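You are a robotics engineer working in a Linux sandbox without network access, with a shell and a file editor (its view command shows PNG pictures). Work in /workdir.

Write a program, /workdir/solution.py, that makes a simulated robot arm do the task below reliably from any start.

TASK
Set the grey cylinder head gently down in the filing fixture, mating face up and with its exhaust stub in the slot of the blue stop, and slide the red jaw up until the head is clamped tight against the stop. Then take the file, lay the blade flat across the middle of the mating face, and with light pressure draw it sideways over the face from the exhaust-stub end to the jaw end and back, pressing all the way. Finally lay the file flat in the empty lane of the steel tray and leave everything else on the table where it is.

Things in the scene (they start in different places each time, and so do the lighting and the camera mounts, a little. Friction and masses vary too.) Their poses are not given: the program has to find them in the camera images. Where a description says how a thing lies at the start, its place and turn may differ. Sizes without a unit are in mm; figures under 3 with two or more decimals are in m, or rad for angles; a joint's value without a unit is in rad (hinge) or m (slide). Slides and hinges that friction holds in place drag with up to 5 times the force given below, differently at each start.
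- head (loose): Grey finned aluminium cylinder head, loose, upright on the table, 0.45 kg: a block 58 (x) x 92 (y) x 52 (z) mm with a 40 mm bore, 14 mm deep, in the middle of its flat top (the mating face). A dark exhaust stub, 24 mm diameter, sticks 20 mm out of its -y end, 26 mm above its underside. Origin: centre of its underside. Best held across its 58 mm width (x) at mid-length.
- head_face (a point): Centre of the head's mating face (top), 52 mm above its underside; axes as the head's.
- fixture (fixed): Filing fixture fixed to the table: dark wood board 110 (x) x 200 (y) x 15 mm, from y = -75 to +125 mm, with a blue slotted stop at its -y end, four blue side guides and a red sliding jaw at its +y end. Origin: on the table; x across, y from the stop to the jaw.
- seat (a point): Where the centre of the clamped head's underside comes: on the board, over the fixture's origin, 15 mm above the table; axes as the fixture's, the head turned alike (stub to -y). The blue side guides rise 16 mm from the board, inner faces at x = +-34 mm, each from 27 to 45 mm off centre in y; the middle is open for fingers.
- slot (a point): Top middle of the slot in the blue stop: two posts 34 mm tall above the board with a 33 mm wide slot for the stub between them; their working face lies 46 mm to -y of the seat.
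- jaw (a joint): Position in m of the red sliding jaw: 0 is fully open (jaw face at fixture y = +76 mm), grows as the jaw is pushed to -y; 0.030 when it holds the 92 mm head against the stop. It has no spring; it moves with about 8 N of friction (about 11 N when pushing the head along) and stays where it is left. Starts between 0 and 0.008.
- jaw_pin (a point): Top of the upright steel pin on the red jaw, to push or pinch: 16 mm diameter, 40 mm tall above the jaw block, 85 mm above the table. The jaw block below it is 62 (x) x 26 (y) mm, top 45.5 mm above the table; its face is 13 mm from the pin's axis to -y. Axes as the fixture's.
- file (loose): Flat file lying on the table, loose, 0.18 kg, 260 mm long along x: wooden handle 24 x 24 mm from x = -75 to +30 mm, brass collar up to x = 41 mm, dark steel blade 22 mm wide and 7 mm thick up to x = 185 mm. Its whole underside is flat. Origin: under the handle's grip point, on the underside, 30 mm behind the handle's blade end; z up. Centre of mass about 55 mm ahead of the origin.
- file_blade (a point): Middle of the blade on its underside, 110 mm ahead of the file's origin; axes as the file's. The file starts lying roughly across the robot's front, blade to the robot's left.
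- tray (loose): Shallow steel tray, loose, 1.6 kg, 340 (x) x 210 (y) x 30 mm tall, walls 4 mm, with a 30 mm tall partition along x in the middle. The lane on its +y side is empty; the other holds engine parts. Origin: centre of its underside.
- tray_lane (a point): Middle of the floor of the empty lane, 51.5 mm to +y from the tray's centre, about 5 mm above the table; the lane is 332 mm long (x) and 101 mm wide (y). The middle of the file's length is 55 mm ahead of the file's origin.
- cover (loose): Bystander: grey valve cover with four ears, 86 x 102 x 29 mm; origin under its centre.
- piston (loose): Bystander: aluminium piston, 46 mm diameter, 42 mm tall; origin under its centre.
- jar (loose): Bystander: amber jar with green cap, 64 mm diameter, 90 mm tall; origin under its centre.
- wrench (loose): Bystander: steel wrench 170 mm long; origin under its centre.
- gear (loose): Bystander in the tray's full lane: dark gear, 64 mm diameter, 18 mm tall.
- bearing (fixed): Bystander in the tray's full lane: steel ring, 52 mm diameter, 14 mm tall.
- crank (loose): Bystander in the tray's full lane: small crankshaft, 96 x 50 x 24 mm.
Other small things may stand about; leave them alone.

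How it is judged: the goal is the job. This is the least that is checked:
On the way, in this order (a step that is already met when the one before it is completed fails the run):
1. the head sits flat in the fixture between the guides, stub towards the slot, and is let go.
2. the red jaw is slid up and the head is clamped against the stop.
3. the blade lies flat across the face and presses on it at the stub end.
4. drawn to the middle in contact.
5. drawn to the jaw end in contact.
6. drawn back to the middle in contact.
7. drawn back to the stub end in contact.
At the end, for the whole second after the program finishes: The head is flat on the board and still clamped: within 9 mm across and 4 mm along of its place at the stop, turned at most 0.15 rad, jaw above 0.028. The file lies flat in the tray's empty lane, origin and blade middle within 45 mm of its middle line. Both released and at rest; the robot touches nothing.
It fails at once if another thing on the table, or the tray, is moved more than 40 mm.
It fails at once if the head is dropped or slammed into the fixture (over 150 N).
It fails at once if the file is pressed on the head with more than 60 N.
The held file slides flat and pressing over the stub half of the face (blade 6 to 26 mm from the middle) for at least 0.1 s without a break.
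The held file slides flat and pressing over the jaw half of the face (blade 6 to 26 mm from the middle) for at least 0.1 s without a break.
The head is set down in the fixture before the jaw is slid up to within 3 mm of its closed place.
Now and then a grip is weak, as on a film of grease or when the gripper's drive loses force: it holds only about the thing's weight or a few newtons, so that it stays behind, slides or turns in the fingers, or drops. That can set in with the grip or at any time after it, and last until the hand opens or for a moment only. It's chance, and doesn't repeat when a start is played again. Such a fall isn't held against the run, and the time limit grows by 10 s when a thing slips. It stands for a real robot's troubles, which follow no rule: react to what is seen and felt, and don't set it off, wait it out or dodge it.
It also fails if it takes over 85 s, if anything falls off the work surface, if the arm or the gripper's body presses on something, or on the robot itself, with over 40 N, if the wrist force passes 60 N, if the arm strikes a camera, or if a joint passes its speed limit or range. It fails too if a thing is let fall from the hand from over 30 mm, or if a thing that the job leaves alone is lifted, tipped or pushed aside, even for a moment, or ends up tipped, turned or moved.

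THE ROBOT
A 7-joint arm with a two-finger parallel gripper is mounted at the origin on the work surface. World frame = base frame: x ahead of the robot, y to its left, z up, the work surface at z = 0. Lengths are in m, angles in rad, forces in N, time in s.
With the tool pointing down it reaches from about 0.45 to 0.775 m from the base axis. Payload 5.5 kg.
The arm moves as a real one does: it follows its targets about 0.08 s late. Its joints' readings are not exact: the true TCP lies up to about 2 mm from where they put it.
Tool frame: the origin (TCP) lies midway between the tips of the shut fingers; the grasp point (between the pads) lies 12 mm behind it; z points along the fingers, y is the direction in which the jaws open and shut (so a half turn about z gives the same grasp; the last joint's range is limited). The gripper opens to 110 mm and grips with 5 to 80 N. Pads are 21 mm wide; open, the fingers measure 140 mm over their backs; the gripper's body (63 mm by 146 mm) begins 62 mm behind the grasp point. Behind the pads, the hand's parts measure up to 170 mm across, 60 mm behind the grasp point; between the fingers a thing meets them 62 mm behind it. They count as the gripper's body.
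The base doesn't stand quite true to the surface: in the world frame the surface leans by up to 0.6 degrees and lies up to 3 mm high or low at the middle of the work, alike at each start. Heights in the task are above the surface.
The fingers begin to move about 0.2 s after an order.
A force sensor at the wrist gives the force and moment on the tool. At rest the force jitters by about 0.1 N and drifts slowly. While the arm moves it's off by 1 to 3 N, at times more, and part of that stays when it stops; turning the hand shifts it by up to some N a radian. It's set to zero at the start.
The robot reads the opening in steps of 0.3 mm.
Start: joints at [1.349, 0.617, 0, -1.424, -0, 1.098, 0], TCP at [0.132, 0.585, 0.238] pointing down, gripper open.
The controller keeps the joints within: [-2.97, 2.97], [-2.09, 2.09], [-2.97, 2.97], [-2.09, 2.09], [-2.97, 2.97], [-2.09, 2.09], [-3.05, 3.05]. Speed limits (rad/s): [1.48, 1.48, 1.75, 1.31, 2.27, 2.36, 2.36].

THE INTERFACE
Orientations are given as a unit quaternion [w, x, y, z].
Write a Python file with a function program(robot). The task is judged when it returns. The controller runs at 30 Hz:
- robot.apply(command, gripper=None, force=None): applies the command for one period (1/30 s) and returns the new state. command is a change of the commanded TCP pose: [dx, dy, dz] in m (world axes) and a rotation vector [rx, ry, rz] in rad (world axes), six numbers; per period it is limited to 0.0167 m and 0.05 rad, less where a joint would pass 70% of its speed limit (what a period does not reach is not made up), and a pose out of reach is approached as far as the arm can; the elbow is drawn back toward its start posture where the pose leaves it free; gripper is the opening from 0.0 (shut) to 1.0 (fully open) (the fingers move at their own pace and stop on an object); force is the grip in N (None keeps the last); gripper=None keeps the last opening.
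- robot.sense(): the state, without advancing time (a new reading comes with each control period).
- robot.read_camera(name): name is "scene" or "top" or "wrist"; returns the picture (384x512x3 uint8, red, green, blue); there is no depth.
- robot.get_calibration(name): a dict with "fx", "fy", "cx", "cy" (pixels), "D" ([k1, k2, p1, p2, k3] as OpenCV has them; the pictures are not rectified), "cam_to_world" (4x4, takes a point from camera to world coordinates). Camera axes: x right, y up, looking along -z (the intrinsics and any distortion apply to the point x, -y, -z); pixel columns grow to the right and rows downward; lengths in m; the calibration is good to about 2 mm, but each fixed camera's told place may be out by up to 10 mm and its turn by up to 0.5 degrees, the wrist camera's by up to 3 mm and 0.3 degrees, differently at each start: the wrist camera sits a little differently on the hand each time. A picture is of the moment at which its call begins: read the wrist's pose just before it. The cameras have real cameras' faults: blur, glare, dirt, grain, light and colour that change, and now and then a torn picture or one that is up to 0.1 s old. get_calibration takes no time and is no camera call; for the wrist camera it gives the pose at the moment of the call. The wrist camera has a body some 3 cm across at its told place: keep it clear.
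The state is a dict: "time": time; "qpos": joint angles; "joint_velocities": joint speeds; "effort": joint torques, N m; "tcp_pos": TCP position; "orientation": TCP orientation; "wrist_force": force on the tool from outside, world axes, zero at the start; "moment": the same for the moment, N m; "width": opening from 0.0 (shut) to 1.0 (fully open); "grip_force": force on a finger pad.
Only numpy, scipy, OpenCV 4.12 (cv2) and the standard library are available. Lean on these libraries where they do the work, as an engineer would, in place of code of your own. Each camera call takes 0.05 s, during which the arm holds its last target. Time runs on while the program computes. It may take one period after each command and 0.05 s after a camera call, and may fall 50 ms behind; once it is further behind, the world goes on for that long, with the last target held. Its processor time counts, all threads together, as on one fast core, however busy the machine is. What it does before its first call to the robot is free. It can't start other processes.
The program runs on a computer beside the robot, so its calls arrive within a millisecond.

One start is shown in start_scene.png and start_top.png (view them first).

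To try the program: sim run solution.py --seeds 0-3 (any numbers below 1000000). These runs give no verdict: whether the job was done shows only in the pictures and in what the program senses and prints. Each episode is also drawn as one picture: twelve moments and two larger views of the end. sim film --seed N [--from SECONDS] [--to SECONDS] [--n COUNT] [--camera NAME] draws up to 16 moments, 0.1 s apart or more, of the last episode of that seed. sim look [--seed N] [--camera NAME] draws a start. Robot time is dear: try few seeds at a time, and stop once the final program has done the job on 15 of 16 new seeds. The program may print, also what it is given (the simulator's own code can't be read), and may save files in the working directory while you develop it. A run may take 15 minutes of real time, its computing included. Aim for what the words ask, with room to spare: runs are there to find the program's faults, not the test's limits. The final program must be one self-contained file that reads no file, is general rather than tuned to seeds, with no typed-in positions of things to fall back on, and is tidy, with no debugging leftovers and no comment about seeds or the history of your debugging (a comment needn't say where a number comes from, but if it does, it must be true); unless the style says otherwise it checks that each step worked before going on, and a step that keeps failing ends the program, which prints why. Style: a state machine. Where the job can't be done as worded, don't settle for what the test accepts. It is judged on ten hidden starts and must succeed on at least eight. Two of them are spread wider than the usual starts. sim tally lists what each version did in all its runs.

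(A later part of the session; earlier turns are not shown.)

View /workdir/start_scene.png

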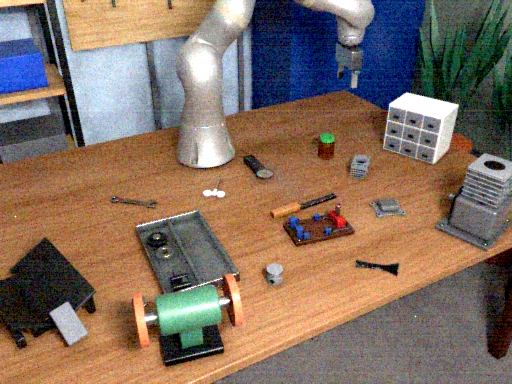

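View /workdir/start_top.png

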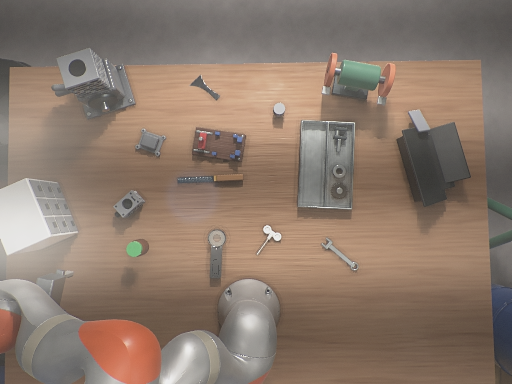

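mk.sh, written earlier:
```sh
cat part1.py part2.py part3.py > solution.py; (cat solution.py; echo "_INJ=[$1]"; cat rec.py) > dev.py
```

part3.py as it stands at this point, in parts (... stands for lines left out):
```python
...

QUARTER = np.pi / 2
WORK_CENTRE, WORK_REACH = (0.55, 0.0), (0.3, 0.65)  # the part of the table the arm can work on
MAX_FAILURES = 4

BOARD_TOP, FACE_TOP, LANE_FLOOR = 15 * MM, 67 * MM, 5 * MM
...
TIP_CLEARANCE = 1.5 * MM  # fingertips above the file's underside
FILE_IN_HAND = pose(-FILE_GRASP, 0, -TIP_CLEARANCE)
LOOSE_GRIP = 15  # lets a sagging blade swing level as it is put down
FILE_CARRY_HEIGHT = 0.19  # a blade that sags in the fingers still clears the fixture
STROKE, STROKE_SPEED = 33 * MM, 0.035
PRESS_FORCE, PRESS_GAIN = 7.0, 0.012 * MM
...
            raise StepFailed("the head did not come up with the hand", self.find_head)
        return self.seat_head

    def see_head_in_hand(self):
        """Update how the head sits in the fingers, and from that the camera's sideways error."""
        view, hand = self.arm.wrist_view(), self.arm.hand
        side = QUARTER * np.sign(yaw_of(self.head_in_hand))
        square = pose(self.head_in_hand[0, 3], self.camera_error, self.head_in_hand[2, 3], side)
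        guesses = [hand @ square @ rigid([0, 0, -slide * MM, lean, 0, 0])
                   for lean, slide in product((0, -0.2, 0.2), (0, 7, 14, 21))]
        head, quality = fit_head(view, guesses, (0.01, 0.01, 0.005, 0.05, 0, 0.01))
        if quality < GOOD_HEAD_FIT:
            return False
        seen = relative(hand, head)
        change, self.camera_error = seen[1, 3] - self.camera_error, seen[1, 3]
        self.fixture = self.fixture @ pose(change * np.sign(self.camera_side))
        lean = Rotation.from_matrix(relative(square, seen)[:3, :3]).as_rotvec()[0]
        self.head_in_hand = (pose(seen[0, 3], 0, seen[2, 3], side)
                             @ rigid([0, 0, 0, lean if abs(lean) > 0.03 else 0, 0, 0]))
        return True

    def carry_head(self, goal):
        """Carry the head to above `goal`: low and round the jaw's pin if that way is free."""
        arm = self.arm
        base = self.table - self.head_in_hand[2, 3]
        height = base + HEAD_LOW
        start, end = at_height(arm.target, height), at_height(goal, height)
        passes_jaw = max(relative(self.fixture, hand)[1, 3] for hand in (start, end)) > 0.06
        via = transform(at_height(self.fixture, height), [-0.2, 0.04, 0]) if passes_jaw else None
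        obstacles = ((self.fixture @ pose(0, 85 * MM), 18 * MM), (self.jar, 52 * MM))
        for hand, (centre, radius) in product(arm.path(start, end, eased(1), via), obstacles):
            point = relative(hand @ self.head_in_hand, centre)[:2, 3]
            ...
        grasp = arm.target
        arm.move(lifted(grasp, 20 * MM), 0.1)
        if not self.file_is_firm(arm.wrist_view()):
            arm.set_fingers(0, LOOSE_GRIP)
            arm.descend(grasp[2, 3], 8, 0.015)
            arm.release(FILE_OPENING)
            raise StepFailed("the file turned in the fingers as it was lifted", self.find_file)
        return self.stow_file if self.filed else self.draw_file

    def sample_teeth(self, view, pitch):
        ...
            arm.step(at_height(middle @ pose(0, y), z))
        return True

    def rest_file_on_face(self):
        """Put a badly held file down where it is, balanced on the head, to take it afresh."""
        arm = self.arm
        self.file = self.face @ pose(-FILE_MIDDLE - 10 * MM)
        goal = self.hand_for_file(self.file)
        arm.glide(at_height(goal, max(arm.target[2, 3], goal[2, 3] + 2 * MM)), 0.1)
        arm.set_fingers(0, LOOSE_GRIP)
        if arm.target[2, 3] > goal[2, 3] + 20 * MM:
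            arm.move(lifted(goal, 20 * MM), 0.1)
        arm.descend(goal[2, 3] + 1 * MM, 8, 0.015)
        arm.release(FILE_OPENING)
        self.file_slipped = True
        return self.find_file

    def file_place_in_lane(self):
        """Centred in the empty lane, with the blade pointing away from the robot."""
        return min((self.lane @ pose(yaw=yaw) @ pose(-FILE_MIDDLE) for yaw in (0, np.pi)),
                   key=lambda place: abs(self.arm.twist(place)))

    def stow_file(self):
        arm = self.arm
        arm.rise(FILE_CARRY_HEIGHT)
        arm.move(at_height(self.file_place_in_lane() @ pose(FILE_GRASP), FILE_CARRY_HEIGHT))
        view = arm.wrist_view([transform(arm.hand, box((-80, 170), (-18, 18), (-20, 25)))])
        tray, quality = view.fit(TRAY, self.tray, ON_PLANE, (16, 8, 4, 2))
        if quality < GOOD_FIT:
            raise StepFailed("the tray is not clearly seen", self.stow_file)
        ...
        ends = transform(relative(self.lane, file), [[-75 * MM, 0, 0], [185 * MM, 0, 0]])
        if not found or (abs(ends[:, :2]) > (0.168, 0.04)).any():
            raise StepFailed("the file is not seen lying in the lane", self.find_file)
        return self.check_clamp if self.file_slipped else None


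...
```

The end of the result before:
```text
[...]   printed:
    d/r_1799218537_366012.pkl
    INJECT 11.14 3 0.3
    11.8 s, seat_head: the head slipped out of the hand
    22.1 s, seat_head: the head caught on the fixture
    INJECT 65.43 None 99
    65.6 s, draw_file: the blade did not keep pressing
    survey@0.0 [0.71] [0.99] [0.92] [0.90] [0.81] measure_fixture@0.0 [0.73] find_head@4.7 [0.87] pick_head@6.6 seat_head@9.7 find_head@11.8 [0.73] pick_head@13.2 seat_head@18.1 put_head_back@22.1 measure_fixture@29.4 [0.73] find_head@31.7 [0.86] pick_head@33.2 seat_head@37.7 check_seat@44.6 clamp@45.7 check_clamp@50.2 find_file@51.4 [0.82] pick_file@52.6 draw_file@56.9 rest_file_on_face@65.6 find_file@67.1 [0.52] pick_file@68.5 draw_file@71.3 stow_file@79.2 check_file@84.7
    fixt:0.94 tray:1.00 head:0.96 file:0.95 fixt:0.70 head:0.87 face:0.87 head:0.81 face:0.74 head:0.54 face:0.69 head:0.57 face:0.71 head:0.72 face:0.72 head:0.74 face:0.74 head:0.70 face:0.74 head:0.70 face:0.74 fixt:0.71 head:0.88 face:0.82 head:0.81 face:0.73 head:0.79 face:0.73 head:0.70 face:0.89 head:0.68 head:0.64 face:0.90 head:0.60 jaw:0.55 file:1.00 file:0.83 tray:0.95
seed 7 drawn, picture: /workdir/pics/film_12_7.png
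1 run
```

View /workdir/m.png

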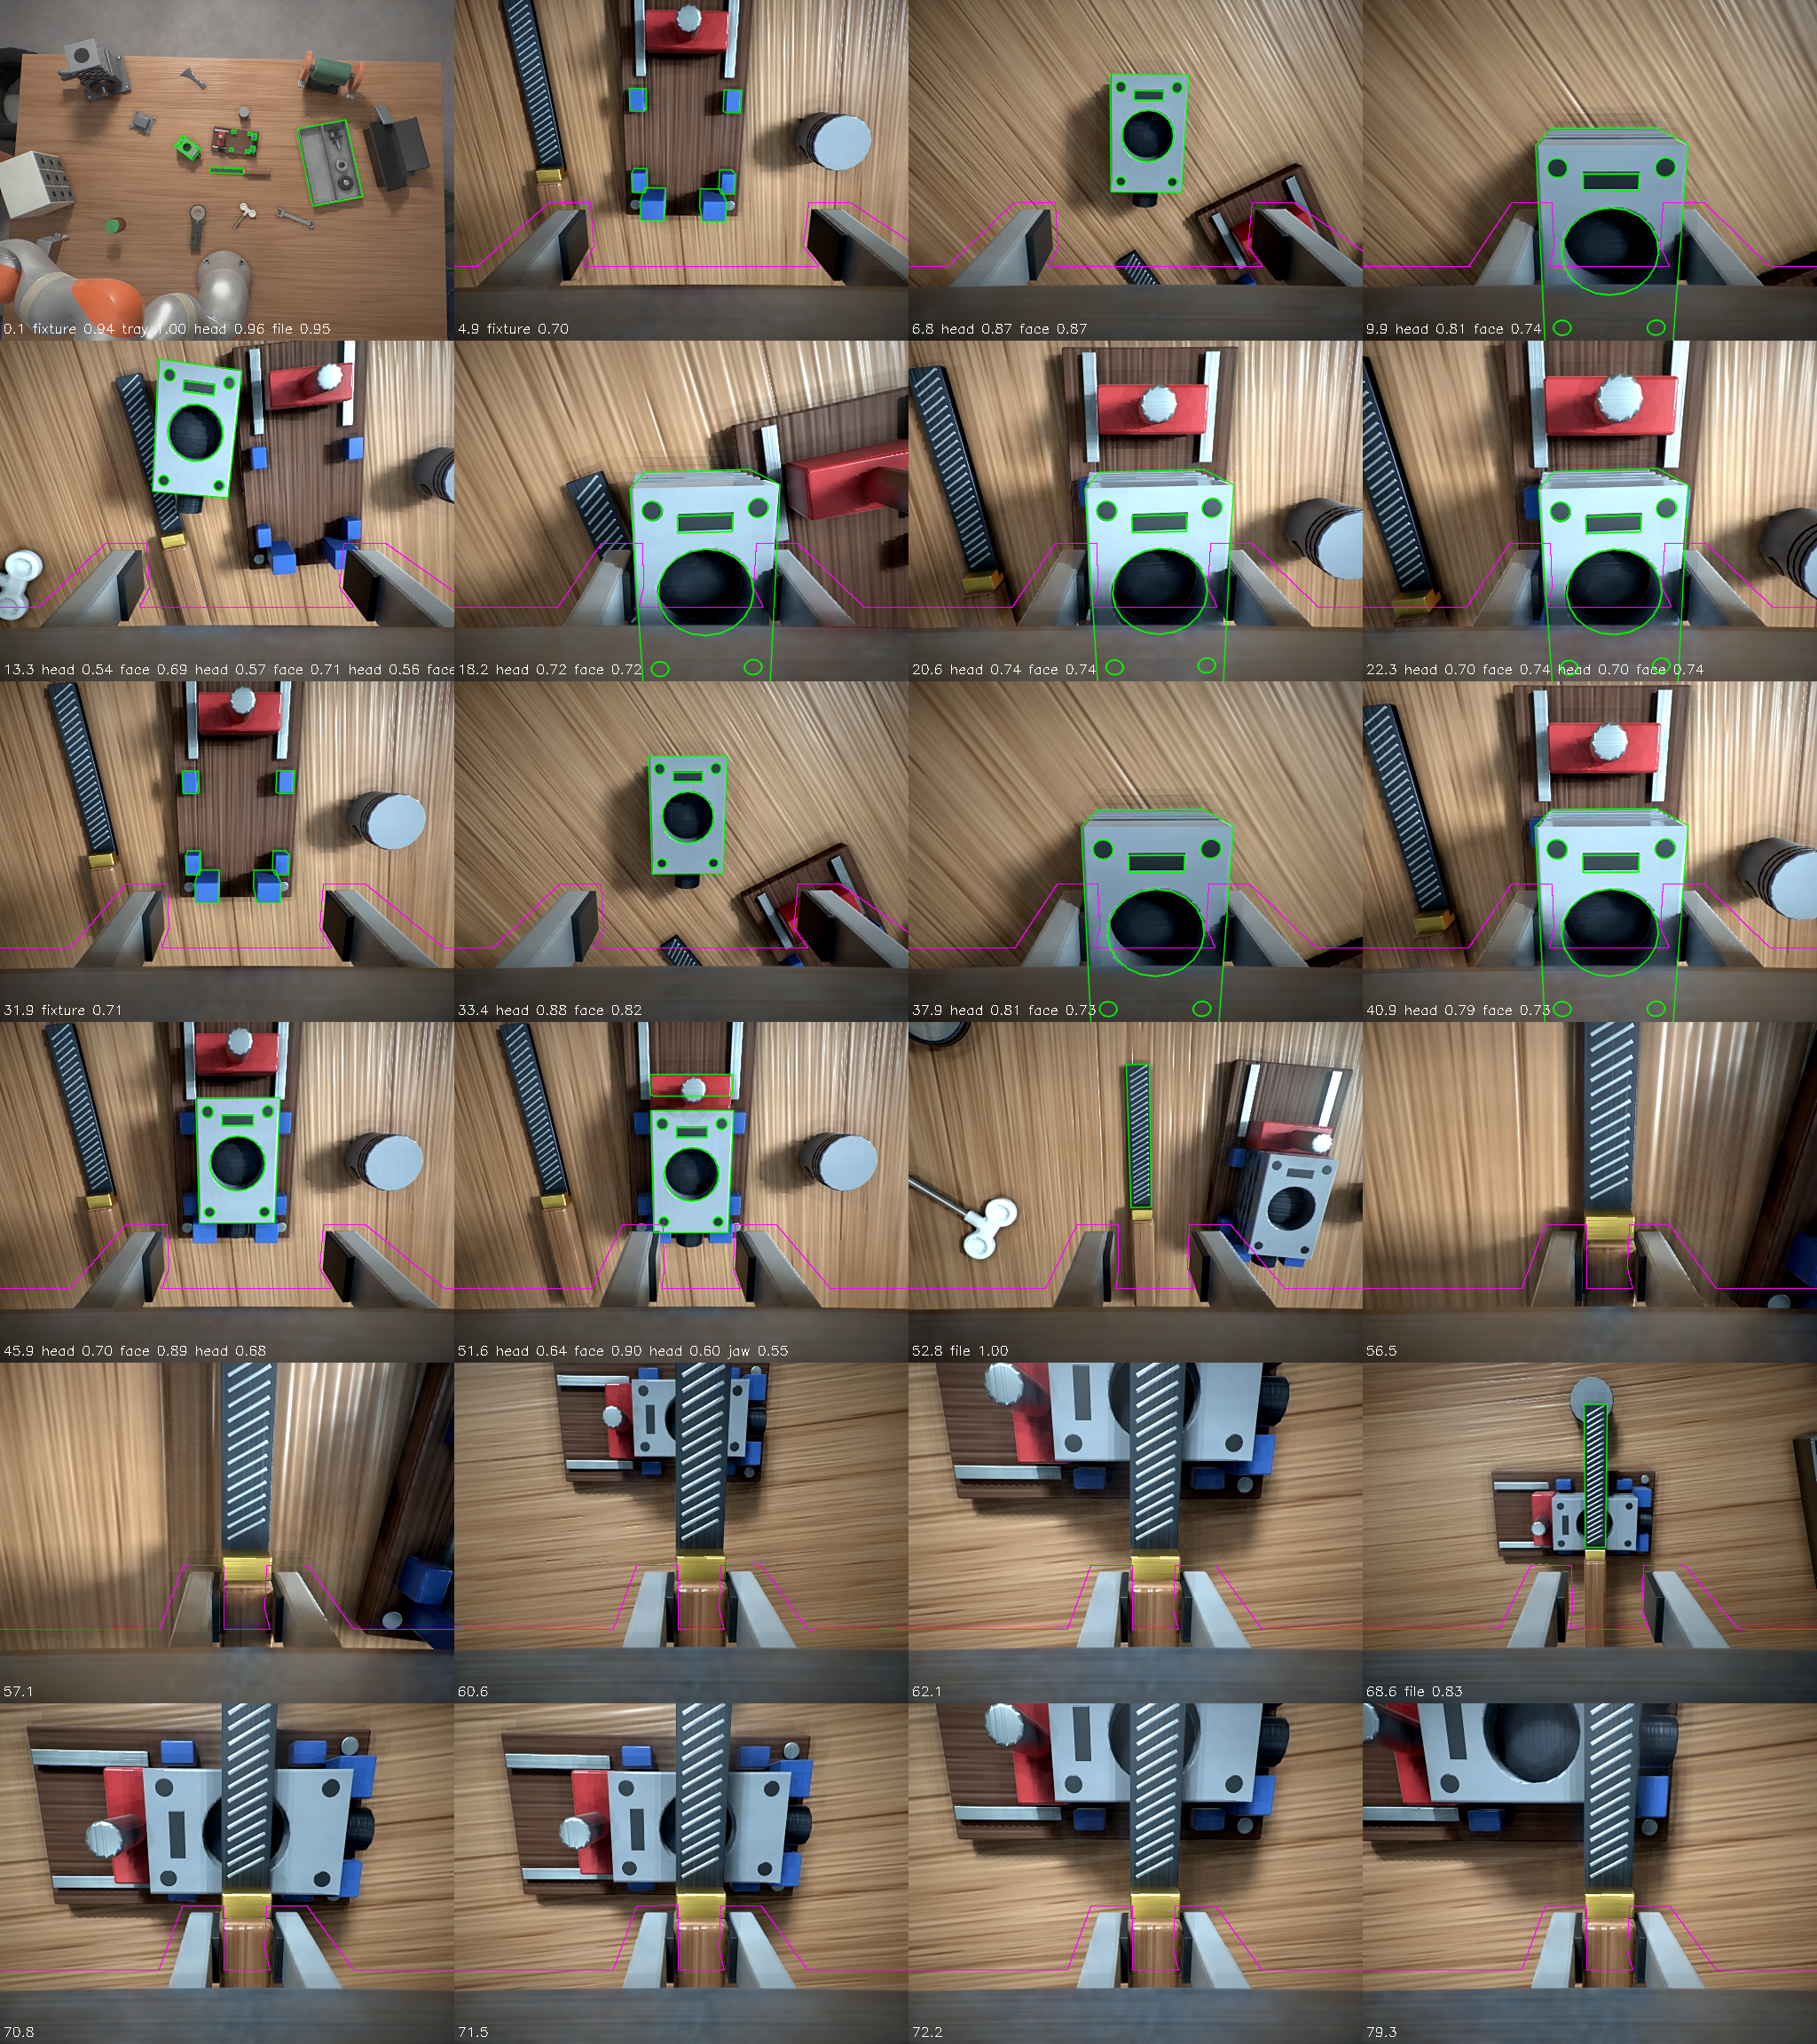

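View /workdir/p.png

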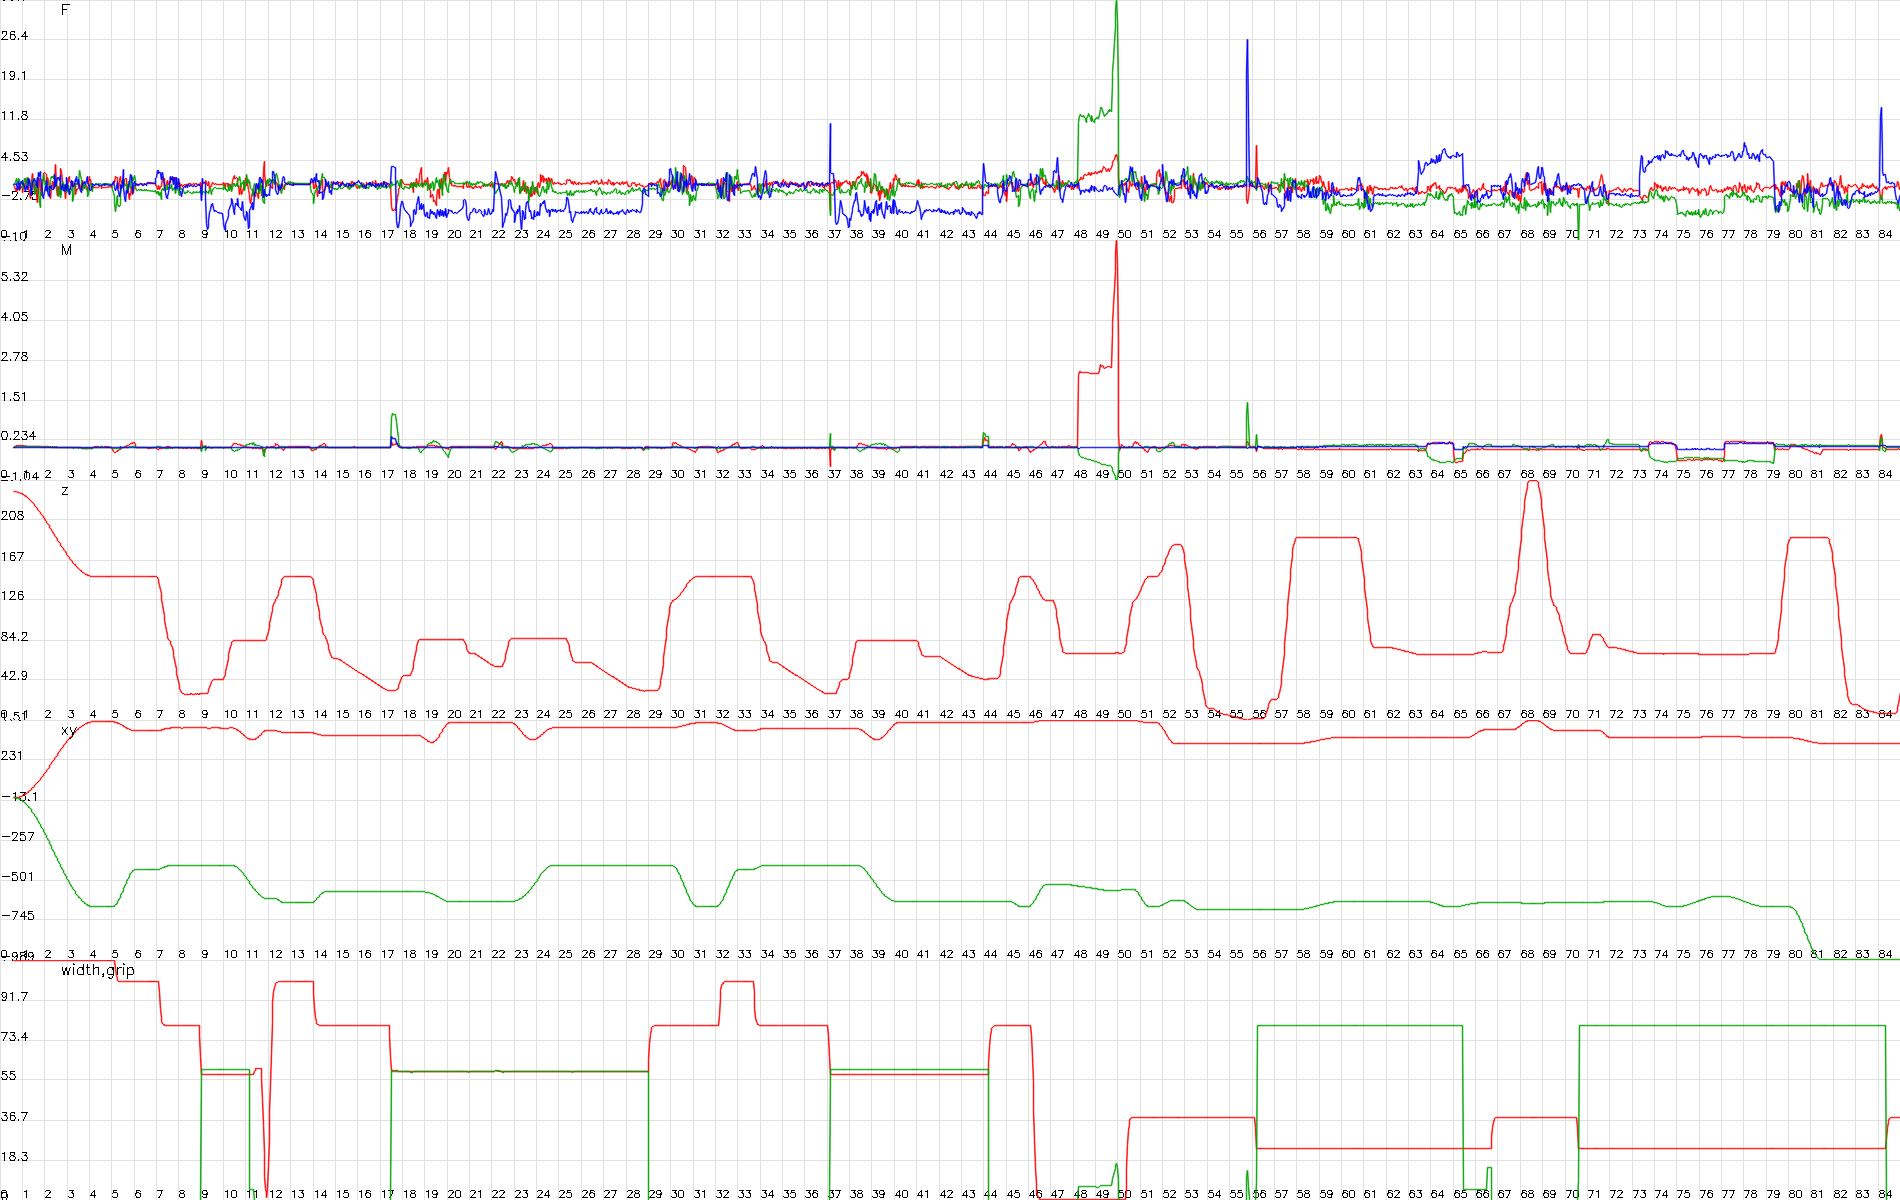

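```bash
cd /workdir; python3 - <<'E'
s=open('part3.py').read()
a=s.index("    def see_head_in_hand"); b=s.index("    def carry_head")
s=s[:a]+'''    def see_head_in_hand(self):
        """Update how the head sits in the fingers; False if it is not seen there.

        A head held squarely is centred between the pads, so the sideways offset it is seen at is
        the camera's error. A head jammed askew is taken as it is seen.
        """
        view, hand = self.arm.wrist_view(), self.arm.hand
        askew = self.arm.width > HEAD_WIDTH + 0.6 * MM
        side = QUARTER * np.sign(yaw_of(self.head_in_hand))
        square = pose(self.head_in_hand[0, 3], self.camera_error, self.head_in_hand[2, 3], side)
        guesses = [hand @ square @ rigid([0, 0, -slide * MM, lean, 0, 0])
                   for lean, slide in product((0, -0.2, 0.2), (0, 7, 14, 21))]
        head, quality = fit_head(view, guesses, (0.01, 0.01, 0.005, 0.05, 0.02 * askew, 0.02))
        if quality < GOOD_HEAD_FIT:
            return False
        seen = relative(hand, head)
        if askew:
            self.head_in_hand = pose(0, -self.camera_error) @ seen
            return True
        change, self.camera_error = seen[1, 3] - self.camera_error, seen[1, 3]
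        self.fixture = self.fixture @ pose(change * np.sign(self.camera_side))
        lean = Rotation.from_matrix(relative(square, seen)[:3, :3]).as_rotvec()[0]
        self.head_in_hand = (pose(seen[0, 3], 0, seen[2, 3], side)
                             @ rigid([0, 0, 0, lean if abs(lean) > 0.03 else 0, 0, 0]))
        return True

'''+s[b:]
a=s.index("    def rest_file_on_face"); b=s.index("    def file_place_in_lane")
s=s[:a]+'''    def rest_file_on_face(self):
        """Put a badly held file down where it is, balanced on the head, to take it afresh."""
        arm = self.arm
        self.file = self.face @ pose(-FILE_MIDDLE - 10 * MM)
        goal = lifted(self.hand_for_file(self.file), 1 * MM)
        if arm.target[2, 3] > goal[2, 3] + 20 * MM:
            self.level_file(self.hand_for_file(self.face @ pose(-BLADE_MIDDLE, -STROKE)))
        arm.glide(lifted(goal, 3 * MM), 0.1)
        arm.settle()
        arm.descend(goal[2, 3], 4, 0.01)
        arm.release(FILE_OPENING)
        self.file_slipped = True
        return self.find_file

    def level_file(self, goal):
        """Lower a sagging file toward `goal`, so that the surface swings its blade level."""
        arm = self.arm
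        arm.glide(at_height(goal, arm.target[2, 3]))
        arm.set_fingers(0, LOOSE_GRIP)
        arm.settle()
        free = arm.wait(3)
        if not arm.descend(goal[2, 3] + 20 * MM, 15, 0.07, free):
            arm.descend(goal[2, 3] + 4 * MM, 8, 0.015, free)

'''+s[b:]
s=s.replace('''            arm.set_fingers(0, LOOSE_GRIP)
            arm.glide(at_height(goal, FILE_CARRY_HEIGHT))
            arm.move(lifted(goal, 20 * MM), 0.12)
            arm.land(goal[2, 3], 8)
''','''            self.level_file(goal)
            arm.land(goal[2, 3])
''')
s=s.replace("FILE_CARRY_HEIGHT = 0.19","FILE_CARRY_HEIGHT = 0.22")
s=s.replace("return self.check_clamp if self.file_slipped else None","""time_to_spare = self.arm.state["time"] < TIME_LIMIT - 7
        return self.check_clamp if self.file_slipped and time_to_spare else None""").replace("MAX_FAILURES = 4","MAX_FAILURES, TIME_LIMIT = 4, 85")
open('part3.py','w').write(s)
E
sh mk.sh "('draw_file',1.5,-0.2,99)"; sim run dev.py --seeds 8; python3 show.py $(ls -t d/r_* | head -1); cp m.png m2.png; sim film --seed 8 --from 35 --to 50 --n 12
sh mk.sh "('draw_file',3.0,3,.4)"; sim run dev.py --seeds 9; python3 show.py $(ls -t d/r_* | head -1)
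```

```text
seed 8: ran (72.69 s, 1.26 s of it while the program computed)
  peaks (forces smoothed over 0.04 s; joint_speed as a share of its limit): {'wrist_N': 31.62, 'joint_speed': 0.56}
  printed:
    d/r_1799218661_401273.pkl
    11.9 s, pick_head: the head did not come up with the hand
    INJECT 40.28 -0.2 99
    46.1 s, draw_file: the blade met no resistance
    Job done.
    survey@0.0 [0.70] [0.97] [0.93] [0.88] [0.83] measure_fixture@0.0 [0.67] find_head@3.8 [0.84] pick_head@7.5 find_head@11.9 [0.84] pick_head@13.1 seat_head@17.6 check_seat@25.3 clamp@26.6 check_clamp@31.1 find_file@32.4 [0.79] pick_file@34.2 draw_file@38.8 rest_file_on_face@46.1 find_file@48.0 [0.54] pick_file@49.4 draw_file@52.2 stow_file@60.0 check_file@66.8 [0.79] check_clamp@68.3
    fixt:0.94 tray:0.97 head:0.98 file:0.91 fixt:0.64 head:0.93 face:0.94 head:0.86 face:0.90 head:0.95 face:0.94 head:0.87 face:0.87 head:0.79 face:0.73 head:0.77 face:0.90 head:0.74 head:0.74 face:0.84 head:0.73 jaw:0.47 file:0.90 file:0.62 tray:0.67 file:0.82 head:0.73 face:0.83 head:0.74 jaw:0.49
seed 8 drawn, picture: /workdir/pics/film_13_8.png
1 run
picture: /workdir/pics/part_1_8.png
seed 9: ran (70.52 s, 1.28 s of it while the program computed)
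  peaks (forces smoothed over 0.04 s; joint_speed as a share of its limit): {'wrist_N': 32.55, 'joint_speed': 0.63}
  printed:
    d/r_1799218738_383851.pkl
    INJECT 36.38 3 0.4
    36.7 s, draw_file: the file has turned in the fingers
    37.1 s, rest_file_on_face: the file slipped out of the hand
    Job done.
    survey@0.0 [0.70] [0.99] [0.90] [0.89] [0.85] measure_fixture@0.0 [0.77] find_head@4.4 [0.90] pick_head@6.7 seat_head@9.2 check_seat@16.8 clamp@17.9 check_clamp@22.5 find_file@23.6 [0.86] pick_file@27.7 draw_file@33.4 rest_file_on_face@36.7 find_file@37.1 [0.42] [0.83] [0.87] pick_file@41.6 draw_file@46.3 stow_file@57.6 check_file@64.3 [0.83] check_clamp@65.7
    fixt:0.92 tray:0.93 head:0.98 file:0.91 fixt:0.75 head:0.92 face:0.89 head:0.91 face:1.00 head:0.77 face:0.99 head:0.78 face:0.96 head:0.77 head:0.77 face:0.96 head:0.76 jaw:0.36 file:0.89 file:0.29 file:0.59 file:0.62 tray:1.00 file:0.74 head:0.80 face:0.95 head:0.79 jaw:0.33
seed 9 drawn, picture: /workdir/pics/film_14_9.png
1 run
```

View /workdir/m2.png

View /workdir/m.png

```bash
cd /workdir; python3 - <<'E'
import pickle,glob,numpy as np
np.set_printoptions(precision=2,suppress=True,linewidth=200)
log,v=pickle.load(open('d/r_1799218661_401273.pkl','rb'))
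for c,k,s in log[::2]:
    if 9.2<s['time']<11.6: print(round(s['time'],2),s['tcp_pos'][2].round(4),s['wrist_force'],round(s['width']*110,1),round(s['grip_force'],1))
E
```

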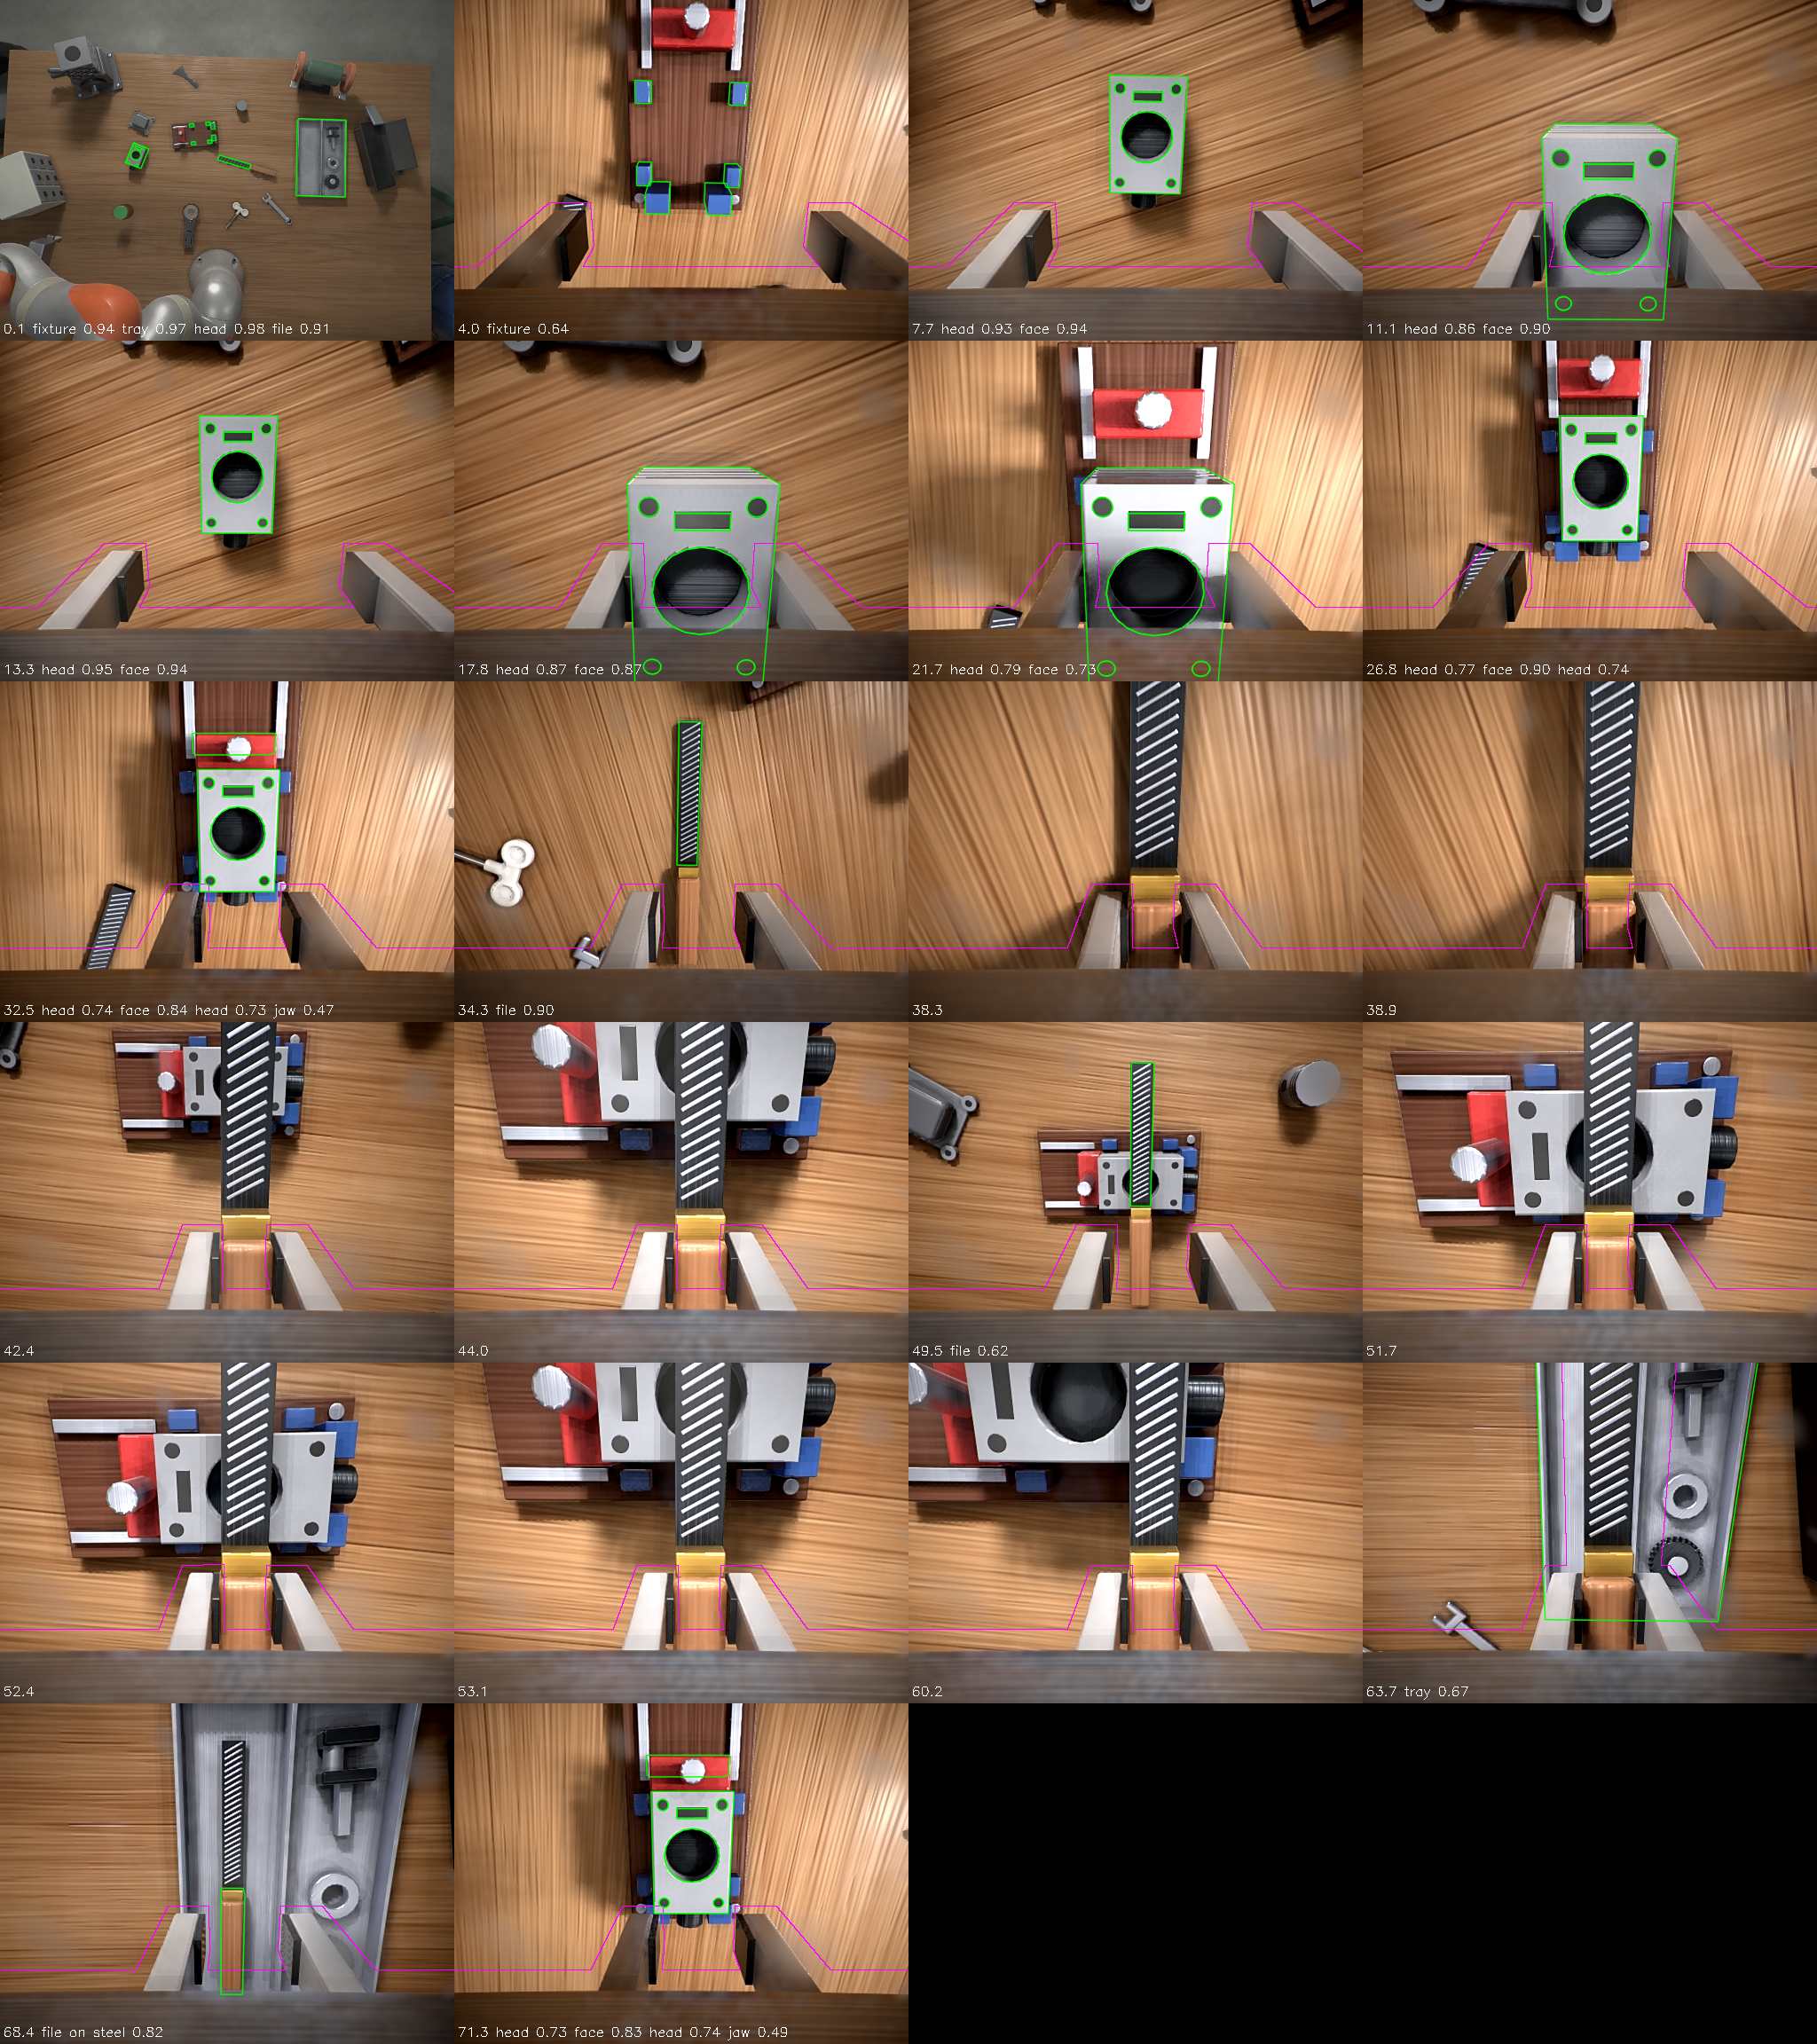

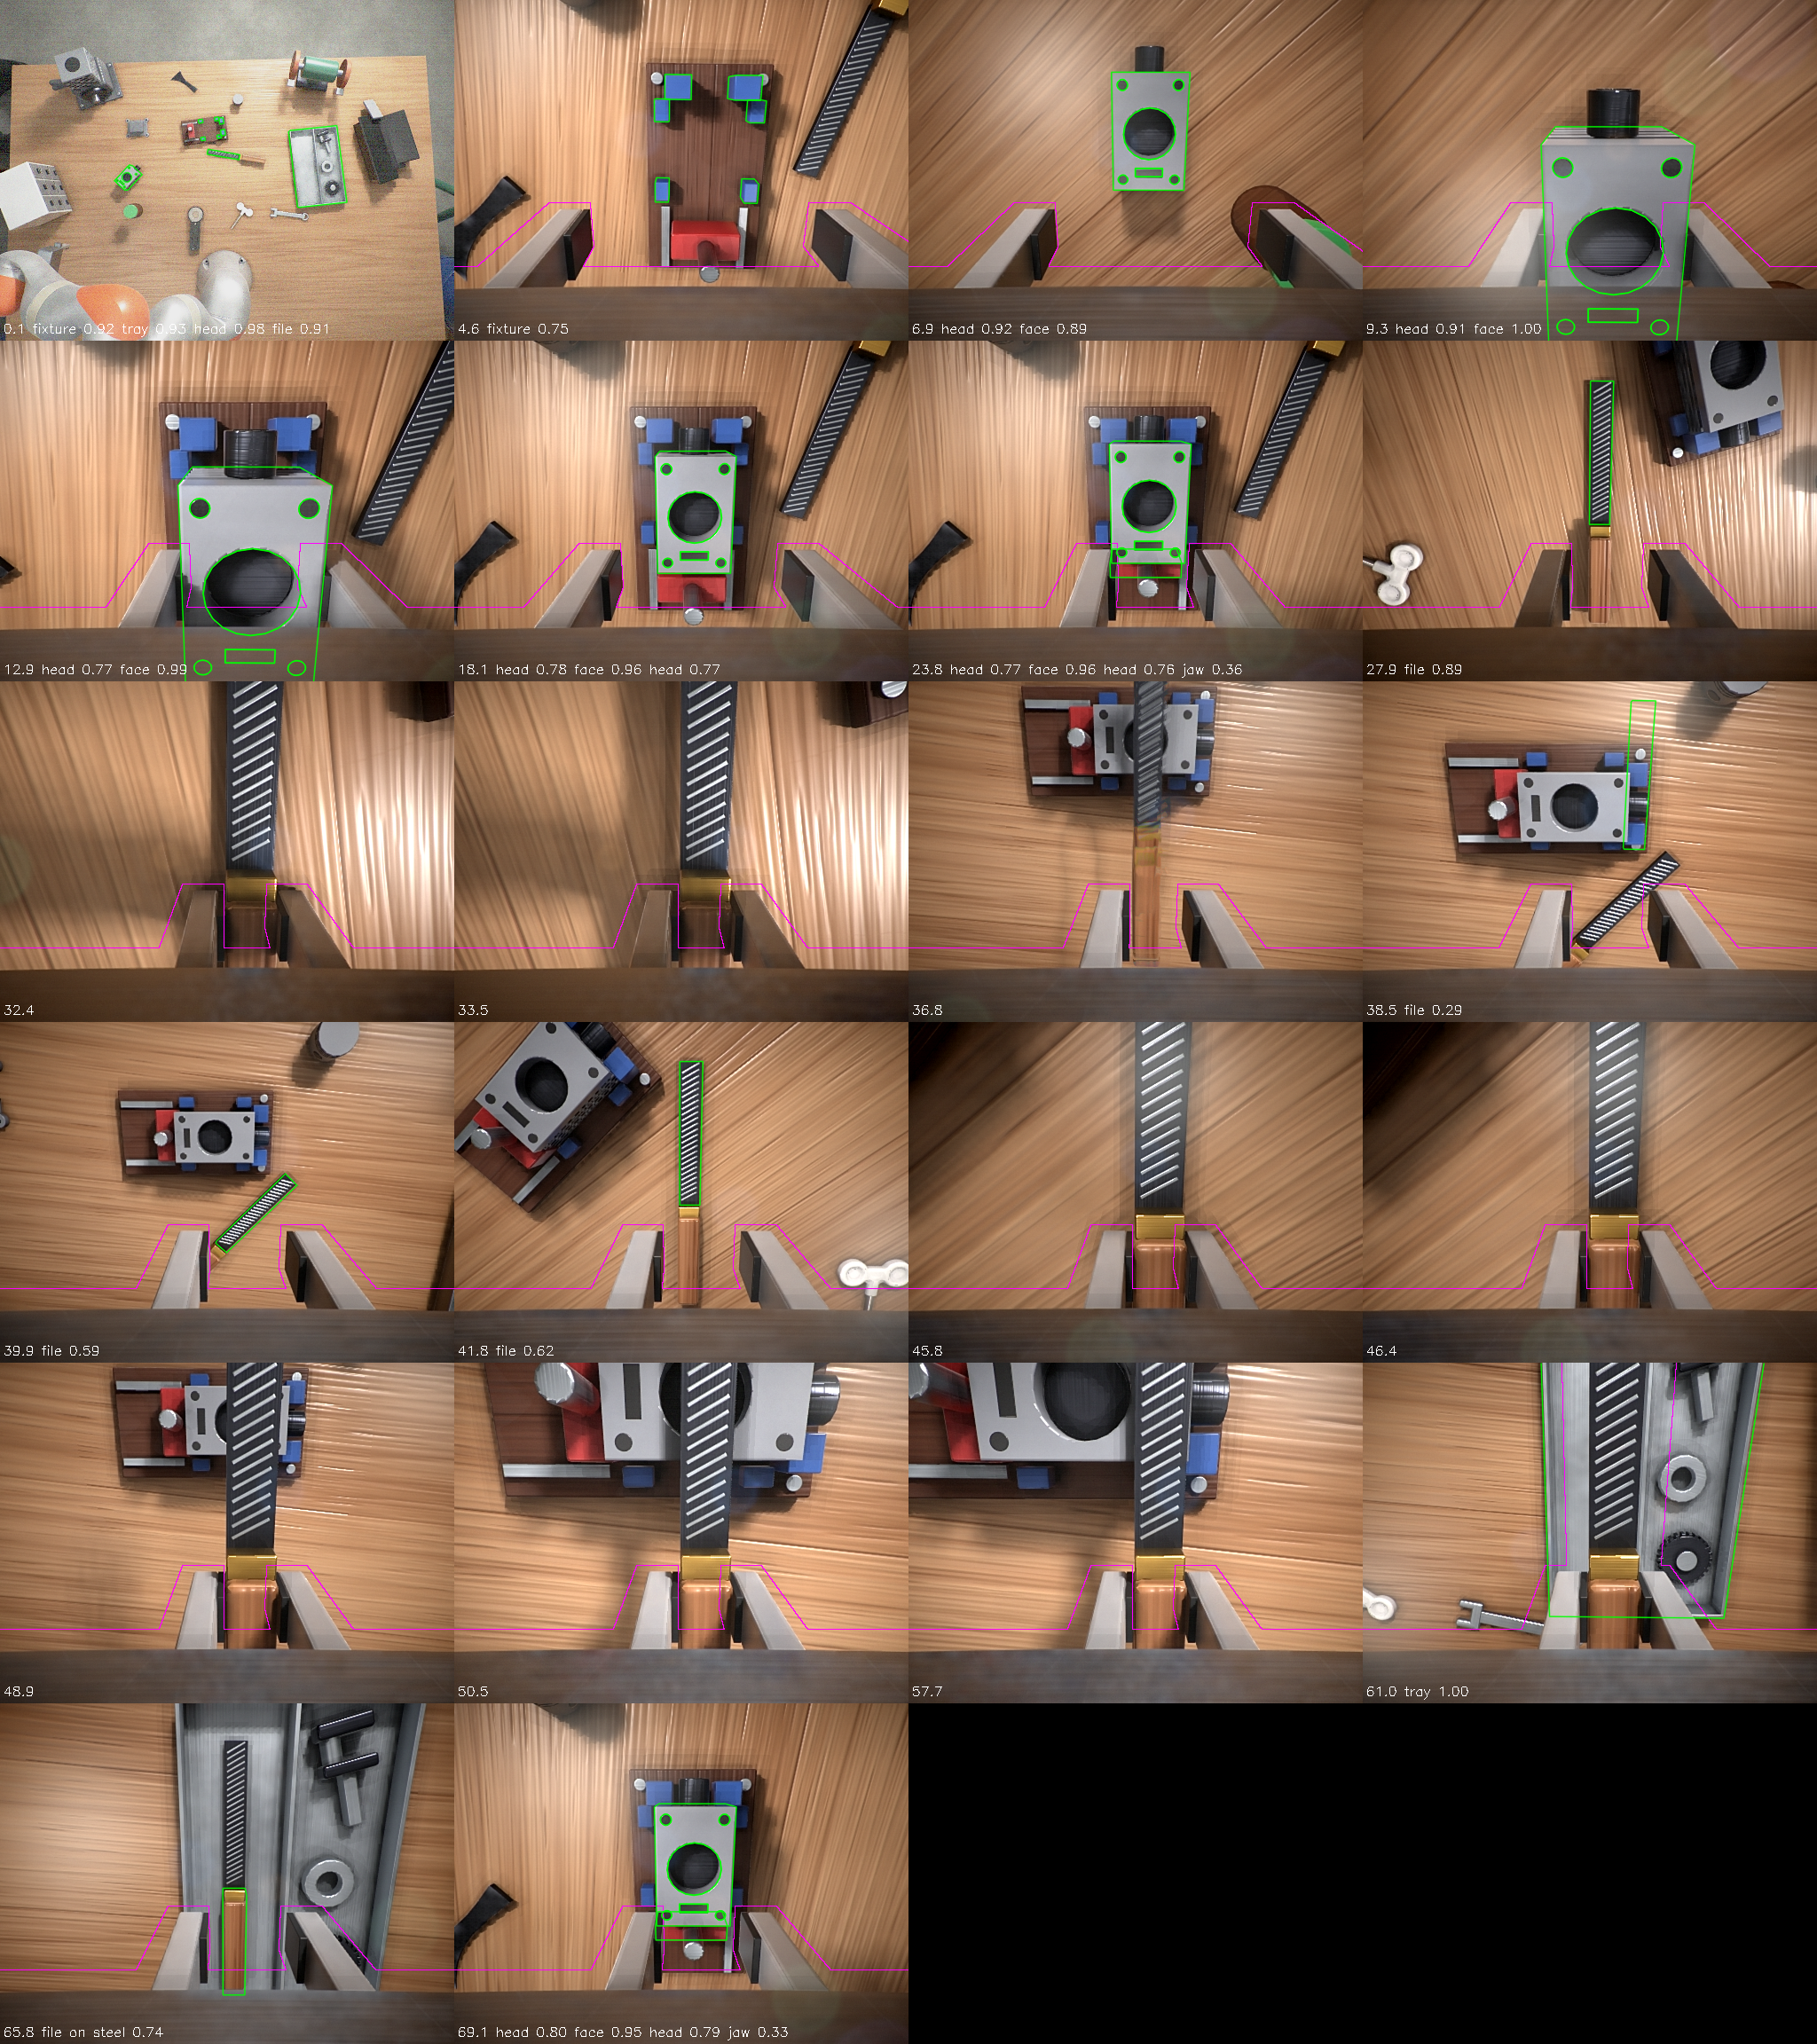

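```text
9.24 0.0279 [-0.51  8.57  0.15] 80.0 0.0
9.31 0.028 [-0.73  8.51 -0.27] 80.0 0.0
9.38 0.028 [-0.59  8.44 -0.08] 80.0 0.0
9.44 0.028 [-0.56  8.51 -0.33] 80.0 0.0
9.51 0.028 [-0.59  8.69  0.04] 80.0 0.0
9.57 0.028 [-0.59  8.64  0.05] 80.0 0.0
9.64 0.028 [-0.65  8.6   0.04] 80.0 0.0
9.71 0.0279 [-0.61  8.54 -0.06] 80.0 0.0
9.78 0.028 [-0.68  8.59  0.05] 80.0 0.0
9.84 0.028 [-0.49  8.75  0.14] 75.3 0.0
9.91 0.028 [-0.97  9.62 -0.83] 57.4 60.0
9.97 0.028 [-0.63  8.6   0.09] 57.4 60.0
10.04 0.028 [-0.61  8.65 -0.03] 57.4 60.0
10.11 0.028 [-0.5   8.39 -0.59] 57.7 36.0
10.18 0.0289 [-0.84  9.2  -4.1 ] 57.7 28.1
10.24 0.0324 [ 0.05  9.74 -3.37] 57.7 27.7
10.31 0.0374 [-0.31  9.62 -2.04] 57.7 27.6
10.38 0.0413 [-0.84  8.53 -1.09] 57.7 27.6
10.44 0.0427 [-0.84  8.72 -1.93] 57.4 27.6
10.51 0.0429 [-0.16  9.18 -2.62] 57.4 27.6
10.57 0.0429 [-0.28  8.95 -2.22] 57.4 27.6
10.64 0.0429 [-0.13  8.89 -2.1 ] 57.4 27.6
10.71 0.0429 [-0.36  9.06 -2.26] 57.4 27.6
10.78 0.0429 [-0.11  9.14 -2.28] 57.4 27.6
10.84 0.0429 [-0.3   9.13 -1.95] 57.4 27.6
10.91 0.0429 [-0.31  9.07 -2.2 ] 57.4 27.6
10.97 0.0429 [-0.33  9.02 -2.09] 57.4 27.6
11.24 0.0429 [-0.34  8.62 -1.97] 57.4 27.6
11.31 0.0429 [-1.38  8.82  0.2 ] 57.4 27.6
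11.38 0.0425 [-0.57  7.78  1.86] 57.4 27.6
11.44 0.0425 [-0.68  8.98 -2.78] 57.4 27.6
11.51 0.0426 [-0.69  9.16 -2.72] 57.4 27.6
11.57 0.0427 [-0.77  8.91 -3.15] 57.4 27.6
```

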